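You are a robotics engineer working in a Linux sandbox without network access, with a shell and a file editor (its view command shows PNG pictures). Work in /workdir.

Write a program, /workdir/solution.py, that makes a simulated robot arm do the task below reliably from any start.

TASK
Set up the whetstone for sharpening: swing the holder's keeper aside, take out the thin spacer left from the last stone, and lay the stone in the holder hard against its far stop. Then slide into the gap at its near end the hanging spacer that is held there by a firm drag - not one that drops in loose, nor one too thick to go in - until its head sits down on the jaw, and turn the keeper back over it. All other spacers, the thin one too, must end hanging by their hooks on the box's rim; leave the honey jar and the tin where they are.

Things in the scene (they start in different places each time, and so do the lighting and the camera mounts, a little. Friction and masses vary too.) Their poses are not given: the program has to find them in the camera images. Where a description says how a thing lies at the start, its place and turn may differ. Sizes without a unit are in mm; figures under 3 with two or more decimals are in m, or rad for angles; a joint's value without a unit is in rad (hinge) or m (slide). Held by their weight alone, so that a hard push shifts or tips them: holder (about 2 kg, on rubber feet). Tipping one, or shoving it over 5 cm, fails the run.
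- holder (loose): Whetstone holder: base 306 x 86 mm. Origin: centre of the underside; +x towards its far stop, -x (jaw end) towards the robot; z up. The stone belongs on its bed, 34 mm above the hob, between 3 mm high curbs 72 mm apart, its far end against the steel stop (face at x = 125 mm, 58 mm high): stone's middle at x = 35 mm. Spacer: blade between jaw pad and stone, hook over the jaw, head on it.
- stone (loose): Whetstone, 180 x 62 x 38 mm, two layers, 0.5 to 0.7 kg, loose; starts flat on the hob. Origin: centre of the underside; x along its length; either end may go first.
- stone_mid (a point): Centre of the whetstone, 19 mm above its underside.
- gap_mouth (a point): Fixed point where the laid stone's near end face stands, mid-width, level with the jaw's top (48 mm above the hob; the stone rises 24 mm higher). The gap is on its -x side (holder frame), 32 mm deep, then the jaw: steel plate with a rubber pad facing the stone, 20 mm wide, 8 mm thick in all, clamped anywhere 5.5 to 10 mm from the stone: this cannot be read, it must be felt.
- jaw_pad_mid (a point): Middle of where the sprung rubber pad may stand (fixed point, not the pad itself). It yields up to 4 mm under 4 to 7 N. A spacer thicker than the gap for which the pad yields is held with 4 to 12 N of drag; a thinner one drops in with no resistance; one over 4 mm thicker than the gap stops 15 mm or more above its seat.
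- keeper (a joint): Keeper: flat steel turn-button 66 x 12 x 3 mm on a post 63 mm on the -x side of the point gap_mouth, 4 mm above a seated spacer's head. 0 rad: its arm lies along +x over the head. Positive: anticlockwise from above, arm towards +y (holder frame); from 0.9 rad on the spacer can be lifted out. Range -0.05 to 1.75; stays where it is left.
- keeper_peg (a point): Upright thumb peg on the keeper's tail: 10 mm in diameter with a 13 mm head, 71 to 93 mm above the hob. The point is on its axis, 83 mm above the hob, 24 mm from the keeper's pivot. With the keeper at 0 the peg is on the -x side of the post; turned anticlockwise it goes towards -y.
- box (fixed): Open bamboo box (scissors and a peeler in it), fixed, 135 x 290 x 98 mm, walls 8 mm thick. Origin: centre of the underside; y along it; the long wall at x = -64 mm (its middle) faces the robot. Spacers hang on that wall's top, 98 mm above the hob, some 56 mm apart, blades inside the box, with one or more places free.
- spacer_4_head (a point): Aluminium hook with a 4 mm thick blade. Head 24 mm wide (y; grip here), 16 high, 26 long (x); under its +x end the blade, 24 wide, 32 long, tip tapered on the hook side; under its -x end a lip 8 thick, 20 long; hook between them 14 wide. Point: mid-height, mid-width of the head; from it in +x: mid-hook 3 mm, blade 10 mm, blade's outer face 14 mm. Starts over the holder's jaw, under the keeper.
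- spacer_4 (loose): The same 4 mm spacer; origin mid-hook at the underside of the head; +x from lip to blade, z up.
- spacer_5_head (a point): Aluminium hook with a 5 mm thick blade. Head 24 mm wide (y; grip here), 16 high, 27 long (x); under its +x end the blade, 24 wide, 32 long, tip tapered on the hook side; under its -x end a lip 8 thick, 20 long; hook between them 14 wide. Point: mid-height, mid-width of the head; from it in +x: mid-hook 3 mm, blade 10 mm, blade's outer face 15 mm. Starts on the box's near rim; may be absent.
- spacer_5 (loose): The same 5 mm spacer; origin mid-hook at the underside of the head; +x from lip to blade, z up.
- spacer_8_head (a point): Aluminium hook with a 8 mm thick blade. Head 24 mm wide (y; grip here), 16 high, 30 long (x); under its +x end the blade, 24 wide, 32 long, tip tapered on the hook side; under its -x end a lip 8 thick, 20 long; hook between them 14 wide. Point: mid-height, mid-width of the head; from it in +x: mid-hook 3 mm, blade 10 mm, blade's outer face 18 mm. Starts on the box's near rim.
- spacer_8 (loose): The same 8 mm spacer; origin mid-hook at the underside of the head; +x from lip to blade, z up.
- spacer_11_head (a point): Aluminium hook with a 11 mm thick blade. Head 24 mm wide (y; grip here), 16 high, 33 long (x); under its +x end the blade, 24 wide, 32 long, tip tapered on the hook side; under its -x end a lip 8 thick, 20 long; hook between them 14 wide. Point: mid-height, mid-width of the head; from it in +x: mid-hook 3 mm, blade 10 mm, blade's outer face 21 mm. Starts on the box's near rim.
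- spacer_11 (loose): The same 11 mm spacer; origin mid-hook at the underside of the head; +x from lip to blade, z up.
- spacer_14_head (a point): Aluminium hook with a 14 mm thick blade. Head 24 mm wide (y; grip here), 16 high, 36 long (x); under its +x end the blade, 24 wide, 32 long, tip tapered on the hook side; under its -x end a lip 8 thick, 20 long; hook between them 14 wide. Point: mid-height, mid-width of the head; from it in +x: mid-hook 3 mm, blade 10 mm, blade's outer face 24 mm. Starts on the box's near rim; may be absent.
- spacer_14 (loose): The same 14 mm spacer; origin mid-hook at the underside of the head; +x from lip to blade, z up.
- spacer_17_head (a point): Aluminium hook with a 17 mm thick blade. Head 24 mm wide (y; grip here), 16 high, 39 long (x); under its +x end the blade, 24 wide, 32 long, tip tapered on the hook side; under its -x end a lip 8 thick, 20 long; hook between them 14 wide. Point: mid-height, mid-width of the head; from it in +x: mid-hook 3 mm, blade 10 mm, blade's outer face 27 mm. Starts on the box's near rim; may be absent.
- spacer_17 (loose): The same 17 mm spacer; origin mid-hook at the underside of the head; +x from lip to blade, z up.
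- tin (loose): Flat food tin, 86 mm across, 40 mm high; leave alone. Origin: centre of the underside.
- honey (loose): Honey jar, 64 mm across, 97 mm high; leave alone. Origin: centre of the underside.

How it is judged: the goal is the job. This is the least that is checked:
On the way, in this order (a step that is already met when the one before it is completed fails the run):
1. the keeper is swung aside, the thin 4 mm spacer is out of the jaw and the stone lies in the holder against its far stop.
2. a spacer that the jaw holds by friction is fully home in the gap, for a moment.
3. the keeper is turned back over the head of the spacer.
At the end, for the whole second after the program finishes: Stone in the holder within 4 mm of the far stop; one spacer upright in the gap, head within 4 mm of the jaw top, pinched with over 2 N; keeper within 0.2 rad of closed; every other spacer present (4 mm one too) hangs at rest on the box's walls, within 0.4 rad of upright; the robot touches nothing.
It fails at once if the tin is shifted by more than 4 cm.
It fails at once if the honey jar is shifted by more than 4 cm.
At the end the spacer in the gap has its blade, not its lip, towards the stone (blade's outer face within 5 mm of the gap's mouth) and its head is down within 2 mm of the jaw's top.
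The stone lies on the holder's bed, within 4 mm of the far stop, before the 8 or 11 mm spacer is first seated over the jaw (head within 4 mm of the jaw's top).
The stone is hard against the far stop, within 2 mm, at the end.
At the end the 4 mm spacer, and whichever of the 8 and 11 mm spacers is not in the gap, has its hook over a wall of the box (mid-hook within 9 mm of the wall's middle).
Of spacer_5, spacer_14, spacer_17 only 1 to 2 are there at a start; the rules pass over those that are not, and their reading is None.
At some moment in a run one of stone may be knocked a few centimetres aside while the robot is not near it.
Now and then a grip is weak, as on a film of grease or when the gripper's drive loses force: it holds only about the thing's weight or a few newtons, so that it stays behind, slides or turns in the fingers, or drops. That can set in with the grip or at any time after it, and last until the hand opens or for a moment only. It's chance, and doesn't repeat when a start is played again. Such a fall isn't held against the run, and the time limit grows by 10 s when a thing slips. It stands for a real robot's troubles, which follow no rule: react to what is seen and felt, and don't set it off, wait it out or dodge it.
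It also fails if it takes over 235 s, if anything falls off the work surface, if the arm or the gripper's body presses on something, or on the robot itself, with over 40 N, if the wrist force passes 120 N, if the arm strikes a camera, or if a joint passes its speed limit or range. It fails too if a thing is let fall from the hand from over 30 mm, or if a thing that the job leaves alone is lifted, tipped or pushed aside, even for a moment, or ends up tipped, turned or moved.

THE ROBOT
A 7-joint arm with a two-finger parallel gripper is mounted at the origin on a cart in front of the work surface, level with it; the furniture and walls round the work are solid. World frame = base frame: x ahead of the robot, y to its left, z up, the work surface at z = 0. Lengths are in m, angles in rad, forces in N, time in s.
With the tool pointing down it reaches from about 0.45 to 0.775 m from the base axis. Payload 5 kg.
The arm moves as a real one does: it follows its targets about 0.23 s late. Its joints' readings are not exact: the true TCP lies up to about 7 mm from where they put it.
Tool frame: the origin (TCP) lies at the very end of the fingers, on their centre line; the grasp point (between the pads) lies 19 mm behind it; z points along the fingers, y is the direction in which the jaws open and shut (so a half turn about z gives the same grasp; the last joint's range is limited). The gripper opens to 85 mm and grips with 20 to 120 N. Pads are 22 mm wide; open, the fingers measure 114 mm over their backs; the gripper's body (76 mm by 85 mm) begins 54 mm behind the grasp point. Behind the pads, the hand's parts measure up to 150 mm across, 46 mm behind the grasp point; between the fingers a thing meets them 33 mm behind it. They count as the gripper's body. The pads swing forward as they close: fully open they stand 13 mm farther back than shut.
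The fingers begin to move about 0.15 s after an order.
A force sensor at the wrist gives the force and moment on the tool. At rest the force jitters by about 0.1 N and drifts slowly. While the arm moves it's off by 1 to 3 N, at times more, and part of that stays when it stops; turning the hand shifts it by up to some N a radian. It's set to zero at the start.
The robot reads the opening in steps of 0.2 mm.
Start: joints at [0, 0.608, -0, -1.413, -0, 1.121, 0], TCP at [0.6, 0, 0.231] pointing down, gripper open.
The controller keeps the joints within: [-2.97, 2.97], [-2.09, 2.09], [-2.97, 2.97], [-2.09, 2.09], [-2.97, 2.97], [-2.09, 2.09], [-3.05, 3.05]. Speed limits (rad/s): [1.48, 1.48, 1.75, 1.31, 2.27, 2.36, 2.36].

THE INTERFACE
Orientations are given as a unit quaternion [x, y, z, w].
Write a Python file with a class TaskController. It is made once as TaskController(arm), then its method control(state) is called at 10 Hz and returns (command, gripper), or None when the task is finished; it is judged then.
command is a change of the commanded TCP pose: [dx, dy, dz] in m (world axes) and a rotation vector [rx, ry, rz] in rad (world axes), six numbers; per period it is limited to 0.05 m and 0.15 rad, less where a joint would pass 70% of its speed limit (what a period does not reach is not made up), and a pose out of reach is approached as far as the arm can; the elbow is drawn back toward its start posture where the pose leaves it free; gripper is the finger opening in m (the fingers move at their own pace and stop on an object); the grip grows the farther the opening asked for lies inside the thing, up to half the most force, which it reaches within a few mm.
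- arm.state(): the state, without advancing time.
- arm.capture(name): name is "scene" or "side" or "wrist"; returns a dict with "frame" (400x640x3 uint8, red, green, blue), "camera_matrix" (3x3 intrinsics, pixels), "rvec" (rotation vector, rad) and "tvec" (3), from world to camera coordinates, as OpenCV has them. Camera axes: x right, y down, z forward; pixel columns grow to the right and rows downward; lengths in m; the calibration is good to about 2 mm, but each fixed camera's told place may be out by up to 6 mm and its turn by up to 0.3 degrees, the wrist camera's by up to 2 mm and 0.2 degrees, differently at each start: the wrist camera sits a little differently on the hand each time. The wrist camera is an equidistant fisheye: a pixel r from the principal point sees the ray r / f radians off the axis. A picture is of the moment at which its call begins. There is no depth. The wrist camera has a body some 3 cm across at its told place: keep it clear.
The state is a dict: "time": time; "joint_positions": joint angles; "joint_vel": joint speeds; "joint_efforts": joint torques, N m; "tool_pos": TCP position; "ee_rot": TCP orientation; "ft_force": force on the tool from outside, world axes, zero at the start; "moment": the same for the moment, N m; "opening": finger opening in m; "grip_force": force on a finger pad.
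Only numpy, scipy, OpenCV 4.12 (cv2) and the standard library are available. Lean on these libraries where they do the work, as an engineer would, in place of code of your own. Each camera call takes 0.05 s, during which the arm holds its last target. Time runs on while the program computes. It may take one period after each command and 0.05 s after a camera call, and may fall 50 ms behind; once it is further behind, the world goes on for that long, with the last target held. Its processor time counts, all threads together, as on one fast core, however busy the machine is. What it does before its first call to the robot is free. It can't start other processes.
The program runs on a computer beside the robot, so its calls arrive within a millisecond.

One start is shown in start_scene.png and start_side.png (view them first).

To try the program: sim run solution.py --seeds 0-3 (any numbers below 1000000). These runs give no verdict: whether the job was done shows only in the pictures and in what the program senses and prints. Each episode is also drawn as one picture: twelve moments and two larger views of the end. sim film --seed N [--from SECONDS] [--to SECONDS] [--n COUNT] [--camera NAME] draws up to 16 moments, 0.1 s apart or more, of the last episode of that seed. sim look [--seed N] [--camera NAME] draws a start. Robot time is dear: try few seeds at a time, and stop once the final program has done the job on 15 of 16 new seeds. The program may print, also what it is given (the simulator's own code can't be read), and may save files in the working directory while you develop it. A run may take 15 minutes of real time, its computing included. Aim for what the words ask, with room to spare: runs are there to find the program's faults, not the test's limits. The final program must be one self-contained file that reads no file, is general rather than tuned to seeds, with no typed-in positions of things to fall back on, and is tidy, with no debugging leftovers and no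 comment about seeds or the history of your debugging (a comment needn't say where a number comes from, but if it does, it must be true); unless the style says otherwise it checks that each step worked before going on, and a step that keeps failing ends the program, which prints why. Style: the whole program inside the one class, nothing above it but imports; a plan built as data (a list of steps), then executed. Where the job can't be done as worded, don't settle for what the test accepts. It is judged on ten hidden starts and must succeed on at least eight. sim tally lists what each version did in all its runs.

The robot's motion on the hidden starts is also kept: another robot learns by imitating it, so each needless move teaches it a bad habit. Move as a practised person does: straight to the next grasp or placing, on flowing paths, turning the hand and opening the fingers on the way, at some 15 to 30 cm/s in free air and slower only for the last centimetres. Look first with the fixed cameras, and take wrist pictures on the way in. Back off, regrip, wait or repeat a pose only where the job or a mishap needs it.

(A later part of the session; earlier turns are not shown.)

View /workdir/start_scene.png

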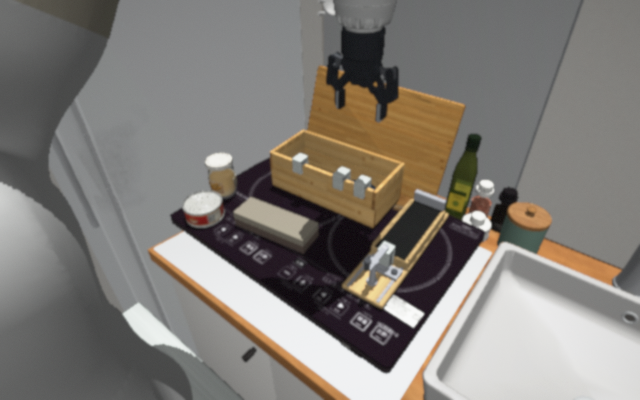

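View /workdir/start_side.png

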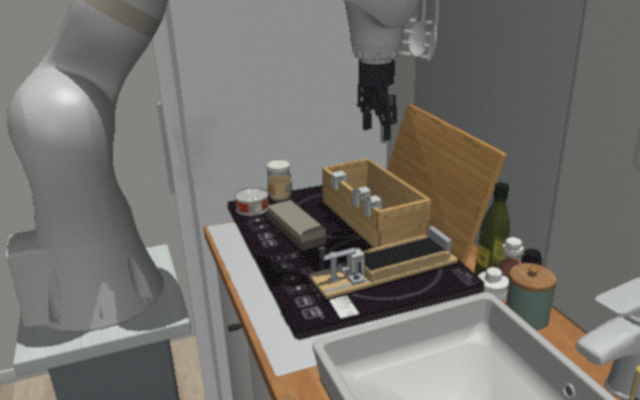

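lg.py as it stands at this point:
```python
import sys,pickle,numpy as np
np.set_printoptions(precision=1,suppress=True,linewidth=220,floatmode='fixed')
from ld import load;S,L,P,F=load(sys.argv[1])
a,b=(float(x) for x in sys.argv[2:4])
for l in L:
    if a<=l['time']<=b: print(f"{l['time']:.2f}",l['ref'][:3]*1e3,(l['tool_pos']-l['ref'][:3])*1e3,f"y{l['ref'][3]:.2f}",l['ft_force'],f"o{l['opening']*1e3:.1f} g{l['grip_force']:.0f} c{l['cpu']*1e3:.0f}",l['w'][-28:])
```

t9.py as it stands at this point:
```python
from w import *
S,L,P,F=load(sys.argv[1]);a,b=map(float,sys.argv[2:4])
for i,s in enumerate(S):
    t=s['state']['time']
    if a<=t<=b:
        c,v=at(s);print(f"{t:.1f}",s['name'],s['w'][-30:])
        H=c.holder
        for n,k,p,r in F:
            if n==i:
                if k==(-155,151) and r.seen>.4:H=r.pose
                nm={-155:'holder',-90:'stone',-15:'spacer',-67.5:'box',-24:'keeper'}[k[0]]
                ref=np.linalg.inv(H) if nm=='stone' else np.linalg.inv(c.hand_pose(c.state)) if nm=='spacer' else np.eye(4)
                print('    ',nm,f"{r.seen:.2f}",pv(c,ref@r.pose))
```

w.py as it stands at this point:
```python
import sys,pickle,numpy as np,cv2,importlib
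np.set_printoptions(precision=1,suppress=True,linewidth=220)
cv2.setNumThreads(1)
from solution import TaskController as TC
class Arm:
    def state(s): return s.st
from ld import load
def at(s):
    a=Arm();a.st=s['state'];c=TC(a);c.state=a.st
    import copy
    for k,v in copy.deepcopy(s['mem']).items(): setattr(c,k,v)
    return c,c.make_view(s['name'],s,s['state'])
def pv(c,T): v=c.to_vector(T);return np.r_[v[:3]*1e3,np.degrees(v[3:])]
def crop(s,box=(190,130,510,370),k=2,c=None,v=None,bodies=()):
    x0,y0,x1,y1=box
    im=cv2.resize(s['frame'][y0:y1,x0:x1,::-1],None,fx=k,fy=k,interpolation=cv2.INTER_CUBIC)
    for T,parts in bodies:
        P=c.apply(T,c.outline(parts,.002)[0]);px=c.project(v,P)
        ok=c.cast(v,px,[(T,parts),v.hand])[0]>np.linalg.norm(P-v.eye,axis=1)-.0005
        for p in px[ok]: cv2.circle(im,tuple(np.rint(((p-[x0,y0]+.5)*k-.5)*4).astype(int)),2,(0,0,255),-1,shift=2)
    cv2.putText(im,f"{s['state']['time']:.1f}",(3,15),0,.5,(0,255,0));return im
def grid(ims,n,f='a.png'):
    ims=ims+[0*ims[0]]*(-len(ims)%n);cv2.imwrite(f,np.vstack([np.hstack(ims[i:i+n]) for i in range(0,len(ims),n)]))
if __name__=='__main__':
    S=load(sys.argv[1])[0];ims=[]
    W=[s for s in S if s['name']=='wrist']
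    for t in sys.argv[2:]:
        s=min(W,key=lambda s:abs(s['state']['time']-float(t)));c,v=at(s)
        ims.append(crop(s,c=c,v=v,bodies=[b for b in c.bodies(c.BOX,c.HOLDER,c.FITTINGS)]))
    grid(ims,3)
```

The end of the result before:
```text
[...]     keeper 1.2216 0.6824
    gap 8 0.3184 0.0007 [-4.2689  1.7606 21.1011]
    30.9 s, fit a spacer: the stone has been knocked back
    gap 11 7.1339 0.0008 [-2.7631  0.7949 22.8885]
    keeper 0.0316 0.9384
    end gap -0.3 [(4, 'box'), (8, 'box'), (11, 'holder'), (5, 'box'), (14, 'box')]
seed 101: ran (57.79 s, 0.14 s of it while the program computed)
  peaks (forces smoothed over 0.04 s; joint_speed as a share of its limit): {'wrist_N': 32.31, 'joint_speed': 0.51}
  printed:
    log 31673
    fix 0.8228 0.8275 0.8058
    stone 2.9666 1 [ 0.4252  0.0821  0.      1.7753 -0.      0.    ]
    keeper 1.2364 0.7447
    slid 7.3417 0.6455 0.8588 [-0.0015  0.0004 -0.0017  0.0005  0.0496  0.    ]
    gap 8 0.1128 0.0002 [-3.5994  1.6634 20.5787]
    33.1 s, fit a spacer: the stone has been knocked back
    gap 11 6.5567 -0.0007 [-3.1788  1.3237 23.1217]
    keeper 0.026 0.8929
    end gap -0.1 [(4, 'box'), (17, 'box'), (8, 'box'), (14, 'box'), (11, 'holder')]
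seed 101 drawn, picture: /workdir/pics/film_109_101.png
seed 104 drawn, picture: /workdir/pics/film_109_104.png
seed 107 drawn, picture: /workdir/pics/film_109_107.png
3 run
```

```bash
cd /workdir && python3 lg.py 31024 9 23.5 | cut -c1-140; python3 t9.py 31024 16 23 | grep -v "spacer\|box"; python3 w.py 31024 17.5 20.5 21.2 21.9 22.3 22.7
```

View /workdir/pics/film_109_107.png

```text
9.01 [487.1  61.8 112.5] [-0.0  0.0 -9.3] y0.11 [0.1 0.1 0.0] o28.8 g0 c0 clear_away/hang/release/move
9.11 [487.1  61.8 122.5] [ -0.1   0.0 -19.2] y0.11 [ 0.3  0.2 -0.5] o37.9 g0 c0 clear_away/hang/release/move
9.21 [478.0  75.5 130.0] [  9.0 -13.6 -24.1] y0.11 [ 0.1  0.6 -0.7] o38.0 g0 c268 e/swing_stone_out/reach/move
9.51 [464.4  95.7 130.0] [ 22.2 -33.2 -13.2] y0.11 [ 1.0 -0.4 -0.8] o38.0 g0 c0 e/swing_stone_out/reach/move
9.61 [450.7 116.0 129.9] [ 33.2 -49.3  -8.3] y0.11 [ 1.3 -1.2 -0.5] o32.0 g0 c0 e/swing_stone_out/reach/move
9.71 [436.6 136.4 129.6] [ 41.2 -59.9  -3.4] y0.11 [ 1.4 -1.6  0.4] o17.2 g0 c94 e/swing_stone_out/reach/move
9.86 [422.8 156.7 129.5] [ 41.5 -59.3   0.2] y0.12 [ 0.2 -0.4 -0.4] o0.0 g0 c0 e/swing_stone_out/reach/move
9.96 [411.8 172.8 125.7] [ 41.6 -59.0   4.3] y0.12 [ 0.3 -0.3 -0.5] o0.0 g0 c0 e/swing_stone_out/reach/move
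10.06 [409.7 175.7 109.7] [ 31.7 -43.8  20.0] y0.12 [ 0.9  0.4 -0.4] o0.0 g0 c94 e/swing_stone_out/reach/move
10.21 [407.8 178.5  94.4] [ 17.4 -23.3  32.9] y0.12 [0.9 0.7 0.6] o0.0 g0 c0 e/swing_stone_out/reach/move
10.31 [406.0 181.3  79.2] [ 11.6 -15.2  42.7] y0.12 [-0.1  0.7  0.8] o0.0 g0 c1 e/swing_stone_out/reach/move
10.41 [405.7 181.2  68.8] [ 6.8 -8.1 43.2] y0.12 [-0.5  0.5  0.7] o0.0 g0 c82 e/swing_stone_out/reach/move
10.56 [405.7 181.2  60.0] [ 2.9 -3.0 34.3] y0.12 [-0.1  0.6 -0.2] o0.0 g0 c0 e/swing_stone_out/reach/move
10.66 [405.7 181.2  51.2] [ 1.6 -1.2 32.0] y0.12 [ 0.0 -0.3 -0.4] o0.0 g0 c0 e/swing_stone_out/reach/move
10.76 [405.7 181.3  42.2] [ 0.7 -0.3 30.5] y0.12 [0.0 0.8 0.2] o0.0 g0 c70 e/swing_stone_out/reach/move
10.91 [405.7 181.3  33.4] [ 0.3  0.0 26.7] y0.12 [0.5 0.0 0.6] o0.0 g0 c0 e/swing_stone_out/reach/move
11.01 [405.7 181.3  24.6] [ 0.2  0.1 28.0] y0.12 [0.5 1.0 0.3] o0.0 g0 c0 e/swing_stone_out/reach/move
11.11 [405.4 181.3  15.9] [ 0.5  0.0 28.7] y0.12 [-0.2  0.4  0.1] o0.0 g0 c61 e/swing_stone_out/reach/move
11.26 [405.4 181.3  15.9] [ 0.4  0.0 17.5] y0.12 [ 0.4 -0.2 -0.5] o0.0 g0 c0 /swing_stone_out/reach/pause
11.36 [405.4 181.3  15.9] [ 0.3  0.0 10.6] y0.12 [ 0.4  0.4 -0.0] o0.0 g0 c0 /swing_stone_out/reach/pause
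11.46 [405.9 177.5  15.9] [-0.3  3.9  5.2] y0.12 [ 0.4 -0.0 -0.6] o0.0 g0 c1 k_stone/swing_stone_out/move
11.56 [406.4 173.6  15.9] [-0.8  7.5  1.9] y0.12 [ 0.1  0.3 -0.4] o0.0 g0 c0 k_stone/swing_stone_out/move
11.66 [403.6 171.0  15.9] [2.0 9.1 0.7] y0.12 [ 0.5  0.5 -0.2] o0.0 g0 c0 k_stone/swing_stone_out/move
11.76 [400.7 168.4  15.9] [5.0 9.5 0.2] y0.12 [0.3 0.1 0.0] o0.0 g0 c0 k_stone/swing_stone_out/move
11.86 [397.7 165.8  15.9] [7.4 9.2 0.1] y0.12 [ 0.5 -0.0 -0.2] o0.0 g0 c0 k_stone/swing_stone_out/move
11.96 [394.8 163.2  15.9] [8.9 8.9 0.0] y0.12 [-0.1  0.6 -0.2] o-0.0 g1 c0 k_stone/swing_stone_out/move
12.06 [391.8 160.7  15.9] [9.6 8.9 0.0] y0.12 [ 0.6  3.3 -0.7] o-0.0 g2 c0 k_stone/swing_stone_out/move
12.16 [388.9 158.1  15.9] [9.9 8.9 0.0] y0.12 [0.8 3.7 0.3] o-0.0 g2 c0 k_stone/swing_stone_out/move
12.26 [386.0 155.5  15.9] [10.0  8.9  0.0] y0.12 [1.5 4.0 0.4] o-0.0 g2 c0 k_stone/swing_stone_out/move
12.36 [383.0 152.9  15.9] [10.1  8.9  0.0] y0.12 [1.2 4.2 1.1] o-0.0 g2 c0 k_stone/swing_stone_out/move
12.46 [380.1 150.4  15.9] [10.1  8.9  0.1] y0.12 [1.4 3.9 1.4] o-0.0 g2 c0 k_stone/swing_stone_out/move
12.56 [377.2 147.8  15.9] [10.1  8.9  0.1] y0.12 [1.3 4.0 1.4] o-0.0 g2 c0 k_stone/swing_stone_out/move
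12.66 [377.2 147.8  15.9] [7.2 6.4 0.1] y0.12 [1.2 4.5 1.6] o-0.0 g2 c0 _stone/swing_stone_out/pause
12.76 [377.2 147.8  15.9] [4.4 3.9 0.1] y0.12 [1.3 3.9 1.5] o-0.0 g2 c0 _stone/swing_stone_out/pause
12.86 [376.7 151.8  20.9] [ 2.8 -1.9 -4.9] y0.12 [1.3 3.8 1.6] o-0.0 g2 c1 k_stone/swing_stone_out/move
12.96 [376.2 155.8  25.9] [ 1.9 -6.8 -9.7] y0.12 [ 0.7  2.0 -1.2] o-0.0 g1 c0 k_stone/swing_stone_out/move
13.06 [376.2 155.8  41.3] [  1.1  -6.4 -23.8] y0.12 [ 0.1 -0.0 -0.1] o-0.0 g0 c0 /sight_stone/stand_back/move
13.16 [376.2 155.8  56.7] [  0.6  -4.5 -35.7] y0.12 [ 0.3  0.2 -1.2] o0.0 g0 c1 /sight_stone/stand_back/move
13.26 [376.2 155.8  72.1] [  0.4  -2.3 -44.1] y0.12 [ 0.3  0.3 -0.5] o5.9 g0 c0 /sight_stone/stand_back/move
13.36 [376.2 155.8  87.5] [  0.3  -0.8 -48.9] y0.12 [-0.0  0.3 -0.9] o20.8 g0 c0 /sight_stone/stand_back/move
13.46 [376.2 155.8 102.9] [  0.5  -0.2 -50.8] y0.12 [-0.5  0.0  0.4] o35.7 g0 c0 /sight_stone/stand_back/move
13.56 [376.2 155.8 118.4] [  0.6   0.1 -51.4] y0.12 [-0.1  0.5  0.4] o50.7 g0 c0 /sight_stone/stand_back/move
13.66 [376.2 155.8 133.8] [  0.7   0.2 -51.7] y0.12 [ 0.4 -0.5 -0.2] o65.3 g0 c0 /sight_stone/stand_back/move
13.76 [376.2 155.8 149.2] [  0.7   0.2 -51.9] y0.12 [ 0.2 -0.1 -0.0] o73.0 g0 c0 /sight_stone/stand_back/move
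13.86 [376.2 155.8 164.6] [  0.7   0.3 -51.9] y0.12 [0.4 0.2 0.1] o73.0 g0 c0 /sight_stone/stand_back/move
13.96 [376.2 155.8 180.0] [  0.7   0.3 -52.0] y0.12 [-0.0  0.5 -0.2] o73.0 g0 c0 /sight_stone/stand_back/move
14.06 [376.2 155.8 180.0] [  0.7   0.3 -36.6] y0.12 [ 0.5  0.1 -0.8] o73.0 g0 c0 sight_stone/stand_back/pause
14.16 [376.2 155.8 180.0] [  0.7   0.3 -22.1] y0.12 [0.2 0.1 1.0] o73.0 g0 c0 sight_stone/stand_back/pause
14.26 [378.6 149.4 173.2] [-1.7  6.6 -4.1] y0.02 [0.2 0.2 0.4] o73.0 g0 c1844 _stone/pick_stone/reach/move
15.60 [380.9 143.0 168.4] [-4.5 12.5 14.9] y-0.08 [0.3 0.4 0.7] o73.0 g0 c0 _stone/pick_stone/reach/move
15.70 [383.2 136.5 163.6] [-6.2 17.2 16.7] y-0.18 [0.1 0.9 0.2] o73.0 g0 c87 _stone/pick_stone/reach/move
15.85 [385.6 130.1 158.9] [-6.7 18.8 15.5] y-0.28 [ 0.6  1.1 -0.2] o73.0 g0 c0 _stone/pick_stone/reach/move
15.95 [387.9 123.7 154.2] [-7.3 20.4 15.6] y-0.38 [0.3 0.3 0.2] o73.0 g0 c0 _stone/pick_stone/reach/move
16.05 [391.6 120.9 149.2] [-8.9 17.5 16.0] y-0.48 [ 0.1 -0.2  0.2] o73.0 g0 c82 _stone/pick_stone/reach/move
16.20 [394.2 115.2 144.4] [-8.5 15.3 14.5] y-0.58 [-0.0 -0.1 -0.2] o73.0 g0 c0 _stone/pick_stone/reach/move
16.30 [396.8 109.6 139.6] [-8.9 16.5 15.2] y-0.68 [-0.4 -0.3 -0.2] o73.0 g0 c0 _stone/pick_stone/reach/move
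16.40 [398.9 105.1 134.6] [-8.4 16.5 15.9] y-0.78 [-0.8  0.7  0.7] o73.0 g0 c74 _stone/pick_stone/reach/move
16.55 [401.4  99.6 129.8] [-7.3 15.8 14.5] y-0.88 [0.6 0.1 0.6] o73.0 g0 c0 _stone/pick_stone/reach/move
16.65 [403.9  94.0 124.9] [-7.7 17.0 15.3] y-0.98 [-0.2  0.2  0.4] o73.0 g0 c0 _stone/pick_stone/reach/move
16.75 [406.3  88.7 119.9] [-7.9 17.7 15.9] y-1.08 [-0.5  0.5 -0.6] o73.0 g0 c75 _stone/pick_stone/reach/move
16.90 [408.2  84.3 109.4] [-6.7 15.5 20.3] y-1.16 [ 0.4 -0.6 -0.2] o73.0 g0 c0 _stone/pick_stone/reach/move
17.00 [409.4  80.9  93.8] [-5.9 14.4 31.4] y-1.21 [-0.1 -0.2 -0.1] o73.0 g0 c1 _stone/pick_stone/reach/move
17.10 [411.6  73.8  81.0] [-6.0 17.0 38.0] y-1.24 [-0.5  0.1  1.2] o73.0 g0 c72 _stone/pick_stone/reach/move
17.25 [411.5  73.8  72.1] [-3.4 11.1 34.8] y-1.24 [0.1 0.3 0.8] o73.0 g0 c0 _stone/pick_stone/reach/move
17.35 [411.4  73.8  63.1] [-1.8  7.4 33.7] y-1.24 [0.3 0.2 0.2] o73.0 g0 c0 _stone/pick_stone/reach/move
17.45 [412.2  71.7  54.0] [-1.4  6.1 32.0] y-1.24 [ 0.0 -0.4 -0.0] o73.0 g0 c65 _stone/pick_stone/reach/move
17.60 [412.1  71.6  45.0] [-0.5  2.7 27.4] y-1.24 [-0.2 -0.4  0.1] o73.0 g0 c0 _stone/pick_stone/reach/move
17.70 [412.0  71.6  36.0] [-0.1  1.7 28.5] y-1.24 [-0.0  0.0  0.2] o73.0 g0 c0 _stone/pick_stone/reach/move
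17.80 [411.7  71.6  27.2] [ 0.4  1.0 29.2] y-1.24 [-0.1 -0.1 -0.5] o73.0 g0 c56 _stone/pick_stone/reach/move
17.95 [411.6  71.5  18.2] [ 0.6  0.2 26.7] y-1.24 [-0.1  0.1 -0.3] o73.0 g0 c0 _stone/pick_stone/reach/move
18.05 [411.5  71.5   9.2] [ 0.6  0.0 28.2] y-1.24 [-0.3  0.4  0.1] o73.0 g0 c0 _stone/pick_stone/reach/move
18.15 [410.8  73.6   0.3] [ 1.3 -2.1 29.2] y-1.24 [0.1 0.4 0.3] o73.0 g0 c53 _stone/pick_stone/reach/move
18.30 [410.8  73.6   0.3] [ 1.0 -2.0 17.9] y-1.24 [-0.0  0.5 -0.2] o73.0 g0 c0 stone/pick_stone/reach/pause
18.40 [410.8  73.6   0.3] [ 0.8 -1.6 10.9] y-1.24 [-0.5  0.1 -0.2] o73.0 g0 c0 stone/pick_stone/reach/pause
18.50 [410.8  73.6   0.3] [ 0.4 -1.0  5.3] y-1.24 [ 0.0  0.3 -0.5] o73.0 g0 c0 _stone/pick_stone/grip/pause
18.60 [410.8  73.6   0.3] [ 0.1 -0.4  1.9] y-1.24 [-0.3  0.3 -0.7] o73.0 g0 c0 _stone/pick_stone/grip/pause
18.70 [410.8  73.6   0.3] [ 0.0 -0.2  0.7] y-1.24 [-0.3  0.3  0.0] o67.3 g0 c0 _stone/pick_stone/grip/pause
18.80 [410.8  73.6  15.8] [  0.2  -0.0 -14.9] y-1.24 [-5.1 -1.6 37.5] o61.4 g57 c1 lay_stone/reach/move
18.90 [410.8  73.6  31.2] [  0.1  -0.0 -29.8] y-1.24 [ 0.7 -0.1 -5.9] o61.1 g66 c0 lay_stone/reach/move
19.00 [410.8  73.6  46.7] [ -0.2  -0.0 -41.3] y-1.24 [-0.4  0.1 -6.9] o61.1 g66 c0 lay_stone/reach/move
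19.10 [410.8  73.6  62.2] [ -0.1   0.0 -48.0] y-1.24 [ 0.1  0.2 -7.1] o61.1 g66 c0 lay_stone/reach/move
19.20 [410.8  73.6  77.6] [  0.2   0.1 -50.6] y-1.24 [ 0.4 -0.1 -7.3] o61.1 g66 c0 lay_stone/reach/move
19.30 [410.8  73.6  93.1] [  0.4   0.2 -51.5] y-1.24 [ 0.3  0.2 -5.6] o61.1 g66 c0 lay_stone/reach/move
19.40 [410.8  73.6 108.6] [  0.4   0.3 -51.9] y-1.24 [ 0.5  0.7 -7.0] o61.1 g67 c0 lay_stone/reach/move
19.50 [414.1  65.7 122.4] [ -2.8   8.2 -50.5] y-1.20 [-0.6  0.5 -6.6] o61.1 g67 c13 lay_stone/reach/move
19.65 [419.7  52.1 135.0] [ -8.3  21.3 -42.6] y-1.13 [-1.2  0.9 -6.7] o61.1 g67 c0 lay_stone/reach/move
19.75 [428.0  32.4 135.0] [-15.6  38.7 -30.0] y-1.03 [-0.8  0.8 -5.8] o61.1 g67 c0 lay_stone/reach/move
19.85 [436.2  12.6 135.0] [-21.1  52.2 -17.9] y-0.94 [-1.1  1.5 -5.2] o61.1 g67 c62 lay_stone/reach/move
20.00 [444.5  -7.2 135.0] [-22.9  56.5  -5.7] y-0.84 [-0.5  0.6 -5.2] o61.1 g67 c0 lay_stone/reach/move
20.10 [452.7 -27.0 135.0] [-25.2  62.4  -1.7] y-0.74 [-1.1  1.2 -5.0] o61.1 g67 c0 lay_stone/reach/move
20.20 [460.7 -47.3 135.1] [-25.9  65.7  -0.6] y-0.65 [ 0.1  0.3 -5.2] o61.1 g67 c67 lay_stone/reach/move
20.35 [468.9 -67.2 135.1] [-23.8  60.6  -0.3] y-0.55 [-0.8  0.3 -5.9] o61.1 g67 c0 lay_stone/reach/move
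20.45 [477.1 -87.1 135.1] [-25.2  63.9  -0.2] y-0.45 [-0.0  0.3 -5.7] o61.1 g67 c0 lay_stone/reach/move
20.55 [ 485.4 -106.7  134.9] [-26.0  65.7  -0.0] y-0.36 [-0.7  0.3 -5.6] o61.1 g67 c75 lay_stone/reach/move
20.70 [ 493.6 -126.6  134.9] [-23.9  60.2   0.0] y-0.26 [-0.2  0.3 -6.4] o61.1 g67 c0 lay_stone/reach/move
20.80 [ 501.8 -146.5  134.9] [-25.3  63.5  -0.0] y-0.16 [-0.3  0.3 -6.6] o61.1 g67 c0 lay_stone/reach/move
20.90 [ 510.3 -166.2  134.8] [-26.4  65.4   0.1] y-0.07 [-0.5  1.8 -5.3] o61.1 g67 c73 lay_stone/reach/move
21.05 [ 514.2 -175.6  124.2] [-20.0  49.7  10.5] y-0.02 [ 0.0  0.3 -6.3] o61.1 g67 c0 lay_stone/reach/move
21.15 [ 516.7 -181.5  110.1] [-15.7  39.6  24.0] y0.01 [ 0.1  0.1 -4.9] o61.1 g67 c0 lay_stone/reach/move
21.25 [ 519.2 -187.4   96.1] [-12.0  30.6  35.0] y0.04 [ 0.2 -1.1 -4.0] o61.1 g67 c68 lay_stone/reach/move
21.40 [ 521.2 -192.4   82.9] [-7.6 19.3 38.9] y0.06 [-0.3 -0.4 -4.5] o61.1 g67 c0 lay_stone/reach/move
21.50 [ 521.2 -192.4   74.2] [-4.9 12.4 37.8] y0.06 [ 0.8 -0.2 -5.2] o61.1 g67 c0 lay_stone/reach/move
21.60 [ 521.2 -192.4   65.5] [-2.8  7.1 34.7] y0.06 [ 0.3 -0.3 -5.7] o61.1 g67 c20 lay_stone/reach/move
21.75 [ 521.2 -192.4   56.8] [-0.9  2.0 27.9] y0.06 [ 0.0 -0.6 -6.7] o61.1 g67 c0 lay_stone/reach/move
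21.85 [ 521.2 -192.4   48.1] [-0.3  0.5 28.0] y0.06 [ 0.2 -0.2 -5.8] o61.1 g67 c0 lay_stone/reach/move
21.95 [ 521.2 -192.4   39.4] [-0.1  0.1 28.3] y0.06 [ 0.2  0.2 -6.2] o61.1 g67 c22 lay_stone/reach/move
22.10 [ 521.0 -192.4   58.7] [ 0.0  0.0 -2.0] y0.06 [-6.2 -1.2  5.1] o61.1 g69 c0 lay_stone/pause
22.20 [ 521.0 -192.4   58.7] [-0.2 -0.0 -6.8] y0.06 [-6.2 -0.8  2.9] o61.1 g69 c0 lay_stone/pause
22.30 [ 521.0 -192.4   58.7] [-0.2 -0.0 -5.6] y0.06 [ 0.5 -0.1 -6.2] o61.1 g68 c0 lay_stone/pause
22.40 [ 521.0 -192.4   58.7] [-0.1  0.1 -3.5] y0.06 [ 0.4  0.2 -5.4] o61.1 g68 c0 lay_stone/release/pause
22.50 [ 521.0 -192.4   58.7] [-0.2  0.1 -2.0] y0.06 [ 0.4  0.0 -5.7] o61.1 g68 c0 lay_stone/release/pause
22.60 [ 521.0 -192.4   68.7] [ -0.1   0.0 -11.0] y0.06 [0.4 0.2 0.1] o67.0 g0 c0 lay_stone/release/move
22.70 [ 521.0 -192.4   78.7] [ -0.0   0.0 -19.9] y0.06 [ 0.4  0.1 -0.7] o73.0 g0 c0 lay_stone/release/move
22.80 [ 521.0 -192.4   93.1] [ -0.0   0.0 -31.4] y0.06 [ 0.4 -0.0 -0.9] o73.0 g0 c0 /sight_stone/stand_back/move
22.90 [ 521.0 -192.4  107.6] [ -0.0   0.0 -39.8] y0.06 [ 0.3  0.4 -0.7] o73.0 g0 c0 /sight_stone/stand_back/move
23.00 [ 521.0 -192.4  122.1] [  0.1  -0.1 -44.7] y0.06 [ 0.2  0.5 -0.3] o73.0 g0 c0 /sight_stone/stand_back/move
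23.10 [ 521.0 -192.4  136.6] [  0.2  -0.1 -47.2] y0.06 [-0.1  0.3 -0.4] o73.0 g0 c0 /sight_stone/stand_back/move
23.20 [ 521.0 -192.4  151.0] [  0.3  -0.2 -48.2] y0.06 [ 1.0 -0.1 -0.4] o73.0 g0 c0 /sight_stone/stand_back/move
23.30 [ 521.0 -192.4  165.5] [  0.4  -0.2 -48.6] y0.06 [0.4 0.3 0.6] o73.0 g0 c1 /sight_stone/stand_back/move
23.40 [ 521.0 -192.4  180.0] [  0.4  -0.2 -48.7] y0.06 [ 0.8 -0.5 -0.0] o73.0 g0 c0 /sight_stone/stand_back/move
23.50 [ 521.0 -192.4  180.0] [  0.4  -0.2 -34.3] y0.06 [ 0.9  0.1 -0.1] o73.0 g0 c0 sight_stone/stand_back/pause
16.1 wrist ay_stone/pick_stone/reach/move
     stone 0.49 [-76.3 255.6  -1.3 -74.3   0.    0. ]
16.4 wrist ay_stone/pick_stone/reach/move
     stone 0.45 [-77.  257.3  -1.7 -74.3   0.    0. ]
16.8 wrist ay_stone/pick_stone/reach/move
     stone 0.43 [-77.2 257.5  -1.9 -74.3   0.    0. ]
17.1 wrist ay_stone/pick_stone/reach/move
     stone 0.68 [-75.9 252.1  -2.3 -74.4   0.    0. ]
17.4 wrist ay_stone/pick_stone/reach/move
     stone 0.60 [-75.3 249.9  -2.4 -74.5   0.    0. ]
17.8 wrist ay_stone/pick_stone/reach/move
     stone 0.70 [-75.3 249.9  -2.3 -74.3   0.    0. ]
18.1 wrist ay_stone/pick_stone/reach/move
     stone 0.78 [-75.9 252.   -2.3 -74.3   0.    0. ]
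19.5 wrist lay_stone/reach/move
     holder 0.00 [ 508.8 -192.1   -0.5    3.5    0.    -0. ]
19.9 wrist lay_stone/reach/move
     stone 0.60 [-71.5 243.3 113.9 -71.5   0.1  -0. ]
     stone 0.57 [-71.6 243.3 113.5 -71.5   0.1  -0. ]
     stone 0.36 [-70.7 242.  108.3 -71.7  -5.7  -0. ]
     stone 0.32 [-69.  243.4  95.2 -71.5  -2.5  -0. ]
     stone 0.61 [-71.6 243.3 113.6 -71.5   0.2  -0. ]
     holder 0.00 [ 508.8 -192.1   -0.5    3.5    0.    -0. ]
20.2 wrist lay_stone/reach/move
     stone 0.66 [-50.6 197.6 131.3 -58.4   0.   -0. ]
     stone 0.68 [-50.6 197.6 131.2 -58.5   0.   -0. ]
     stone 0.37 [-49.5 196.7 125.7 -58.7  -5.2  -0. ]
     stone 0.30 [-48.1 198.5 112.6 -58.5  -2.1  -0. ]
     stone 0.66 [-50.6 197.6 131.2 -58.4   0.1  -0. ]
     holder 0.44 [ 508.2 -193.3   -0.3    3.6    0.    -0. ]
20.6 wrist lay_stone/reach/move
     stone 0.60 [-24.5 141.7 131.5 -42.    0.1  -0. ]
     stone 0.64 [-24.5 141.8 131.6 -42.    0.4  -0. ]
     stone 0.38 [-23.8 141.2 128.2 -42.   -3.3  -0. ]
     stone 0.27 [-22.5 143.  113.7 -42.   -2.3  -0. ]
     stone 0.60 [-24.6 141.8 131.7 -42.    0.5  -0. ]
     holder 0.71 [ 508.3 -193.    -0.6    3.6    0.    -0. ]
20.9 wrist lay_stone/reach/move
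     stone 0.65 [ -0.4  85.2 131.7 -25.4   0.1  -0. ]
     stone 0.66 [ -0.5  85.2 131.7 -25.3   0.3  -0. ]
     stone 0.25 [  0.9  84.7 126.7 -25.5  -5.4  -0. ]
     stone 0.32 [  0.9  87.3 113.9 -25.4  -1.2  -0. ]
     stone 0.66 [ -0.5  85.2 131.8 -25.3   0.4  -0. ]
     holder 0.71 [ 508.6 -192.8   -0.7    3.4    0.     0. ]
21.2 wrist lay_stone/reach/move
     stone 0.54 [ 20.3  32.7 128.1  -9.7   0.1  -0. ]
     stone 0.73 [ 20.1  32.8 128.1  -9.6   0.8  -0. ]
     stone 0.44 [ 21.4  33.  123.4  -9.8  -3.8  -0. ]
     stone 0.36 [ 21.1  35.2 110.3  -9.7  -1.2  -0. ]
     stone 0.71 [ 20.1  32.7 128.3  -9.6   1.   -0. ]
     holder 0.00 [ 508.6 -192.8   -0.7    3.4    0.     0. ]
21.6 wrist lay_stone/reach/move
     holder 0.00 [ 508.6 -192.8   -0.7    3.4    0.     0. ]
21.9 wrist lay_stone/reach/move
     holder 0.00 [ 508.6 -192.8   -0.7    3.4    0.     0. ]
```

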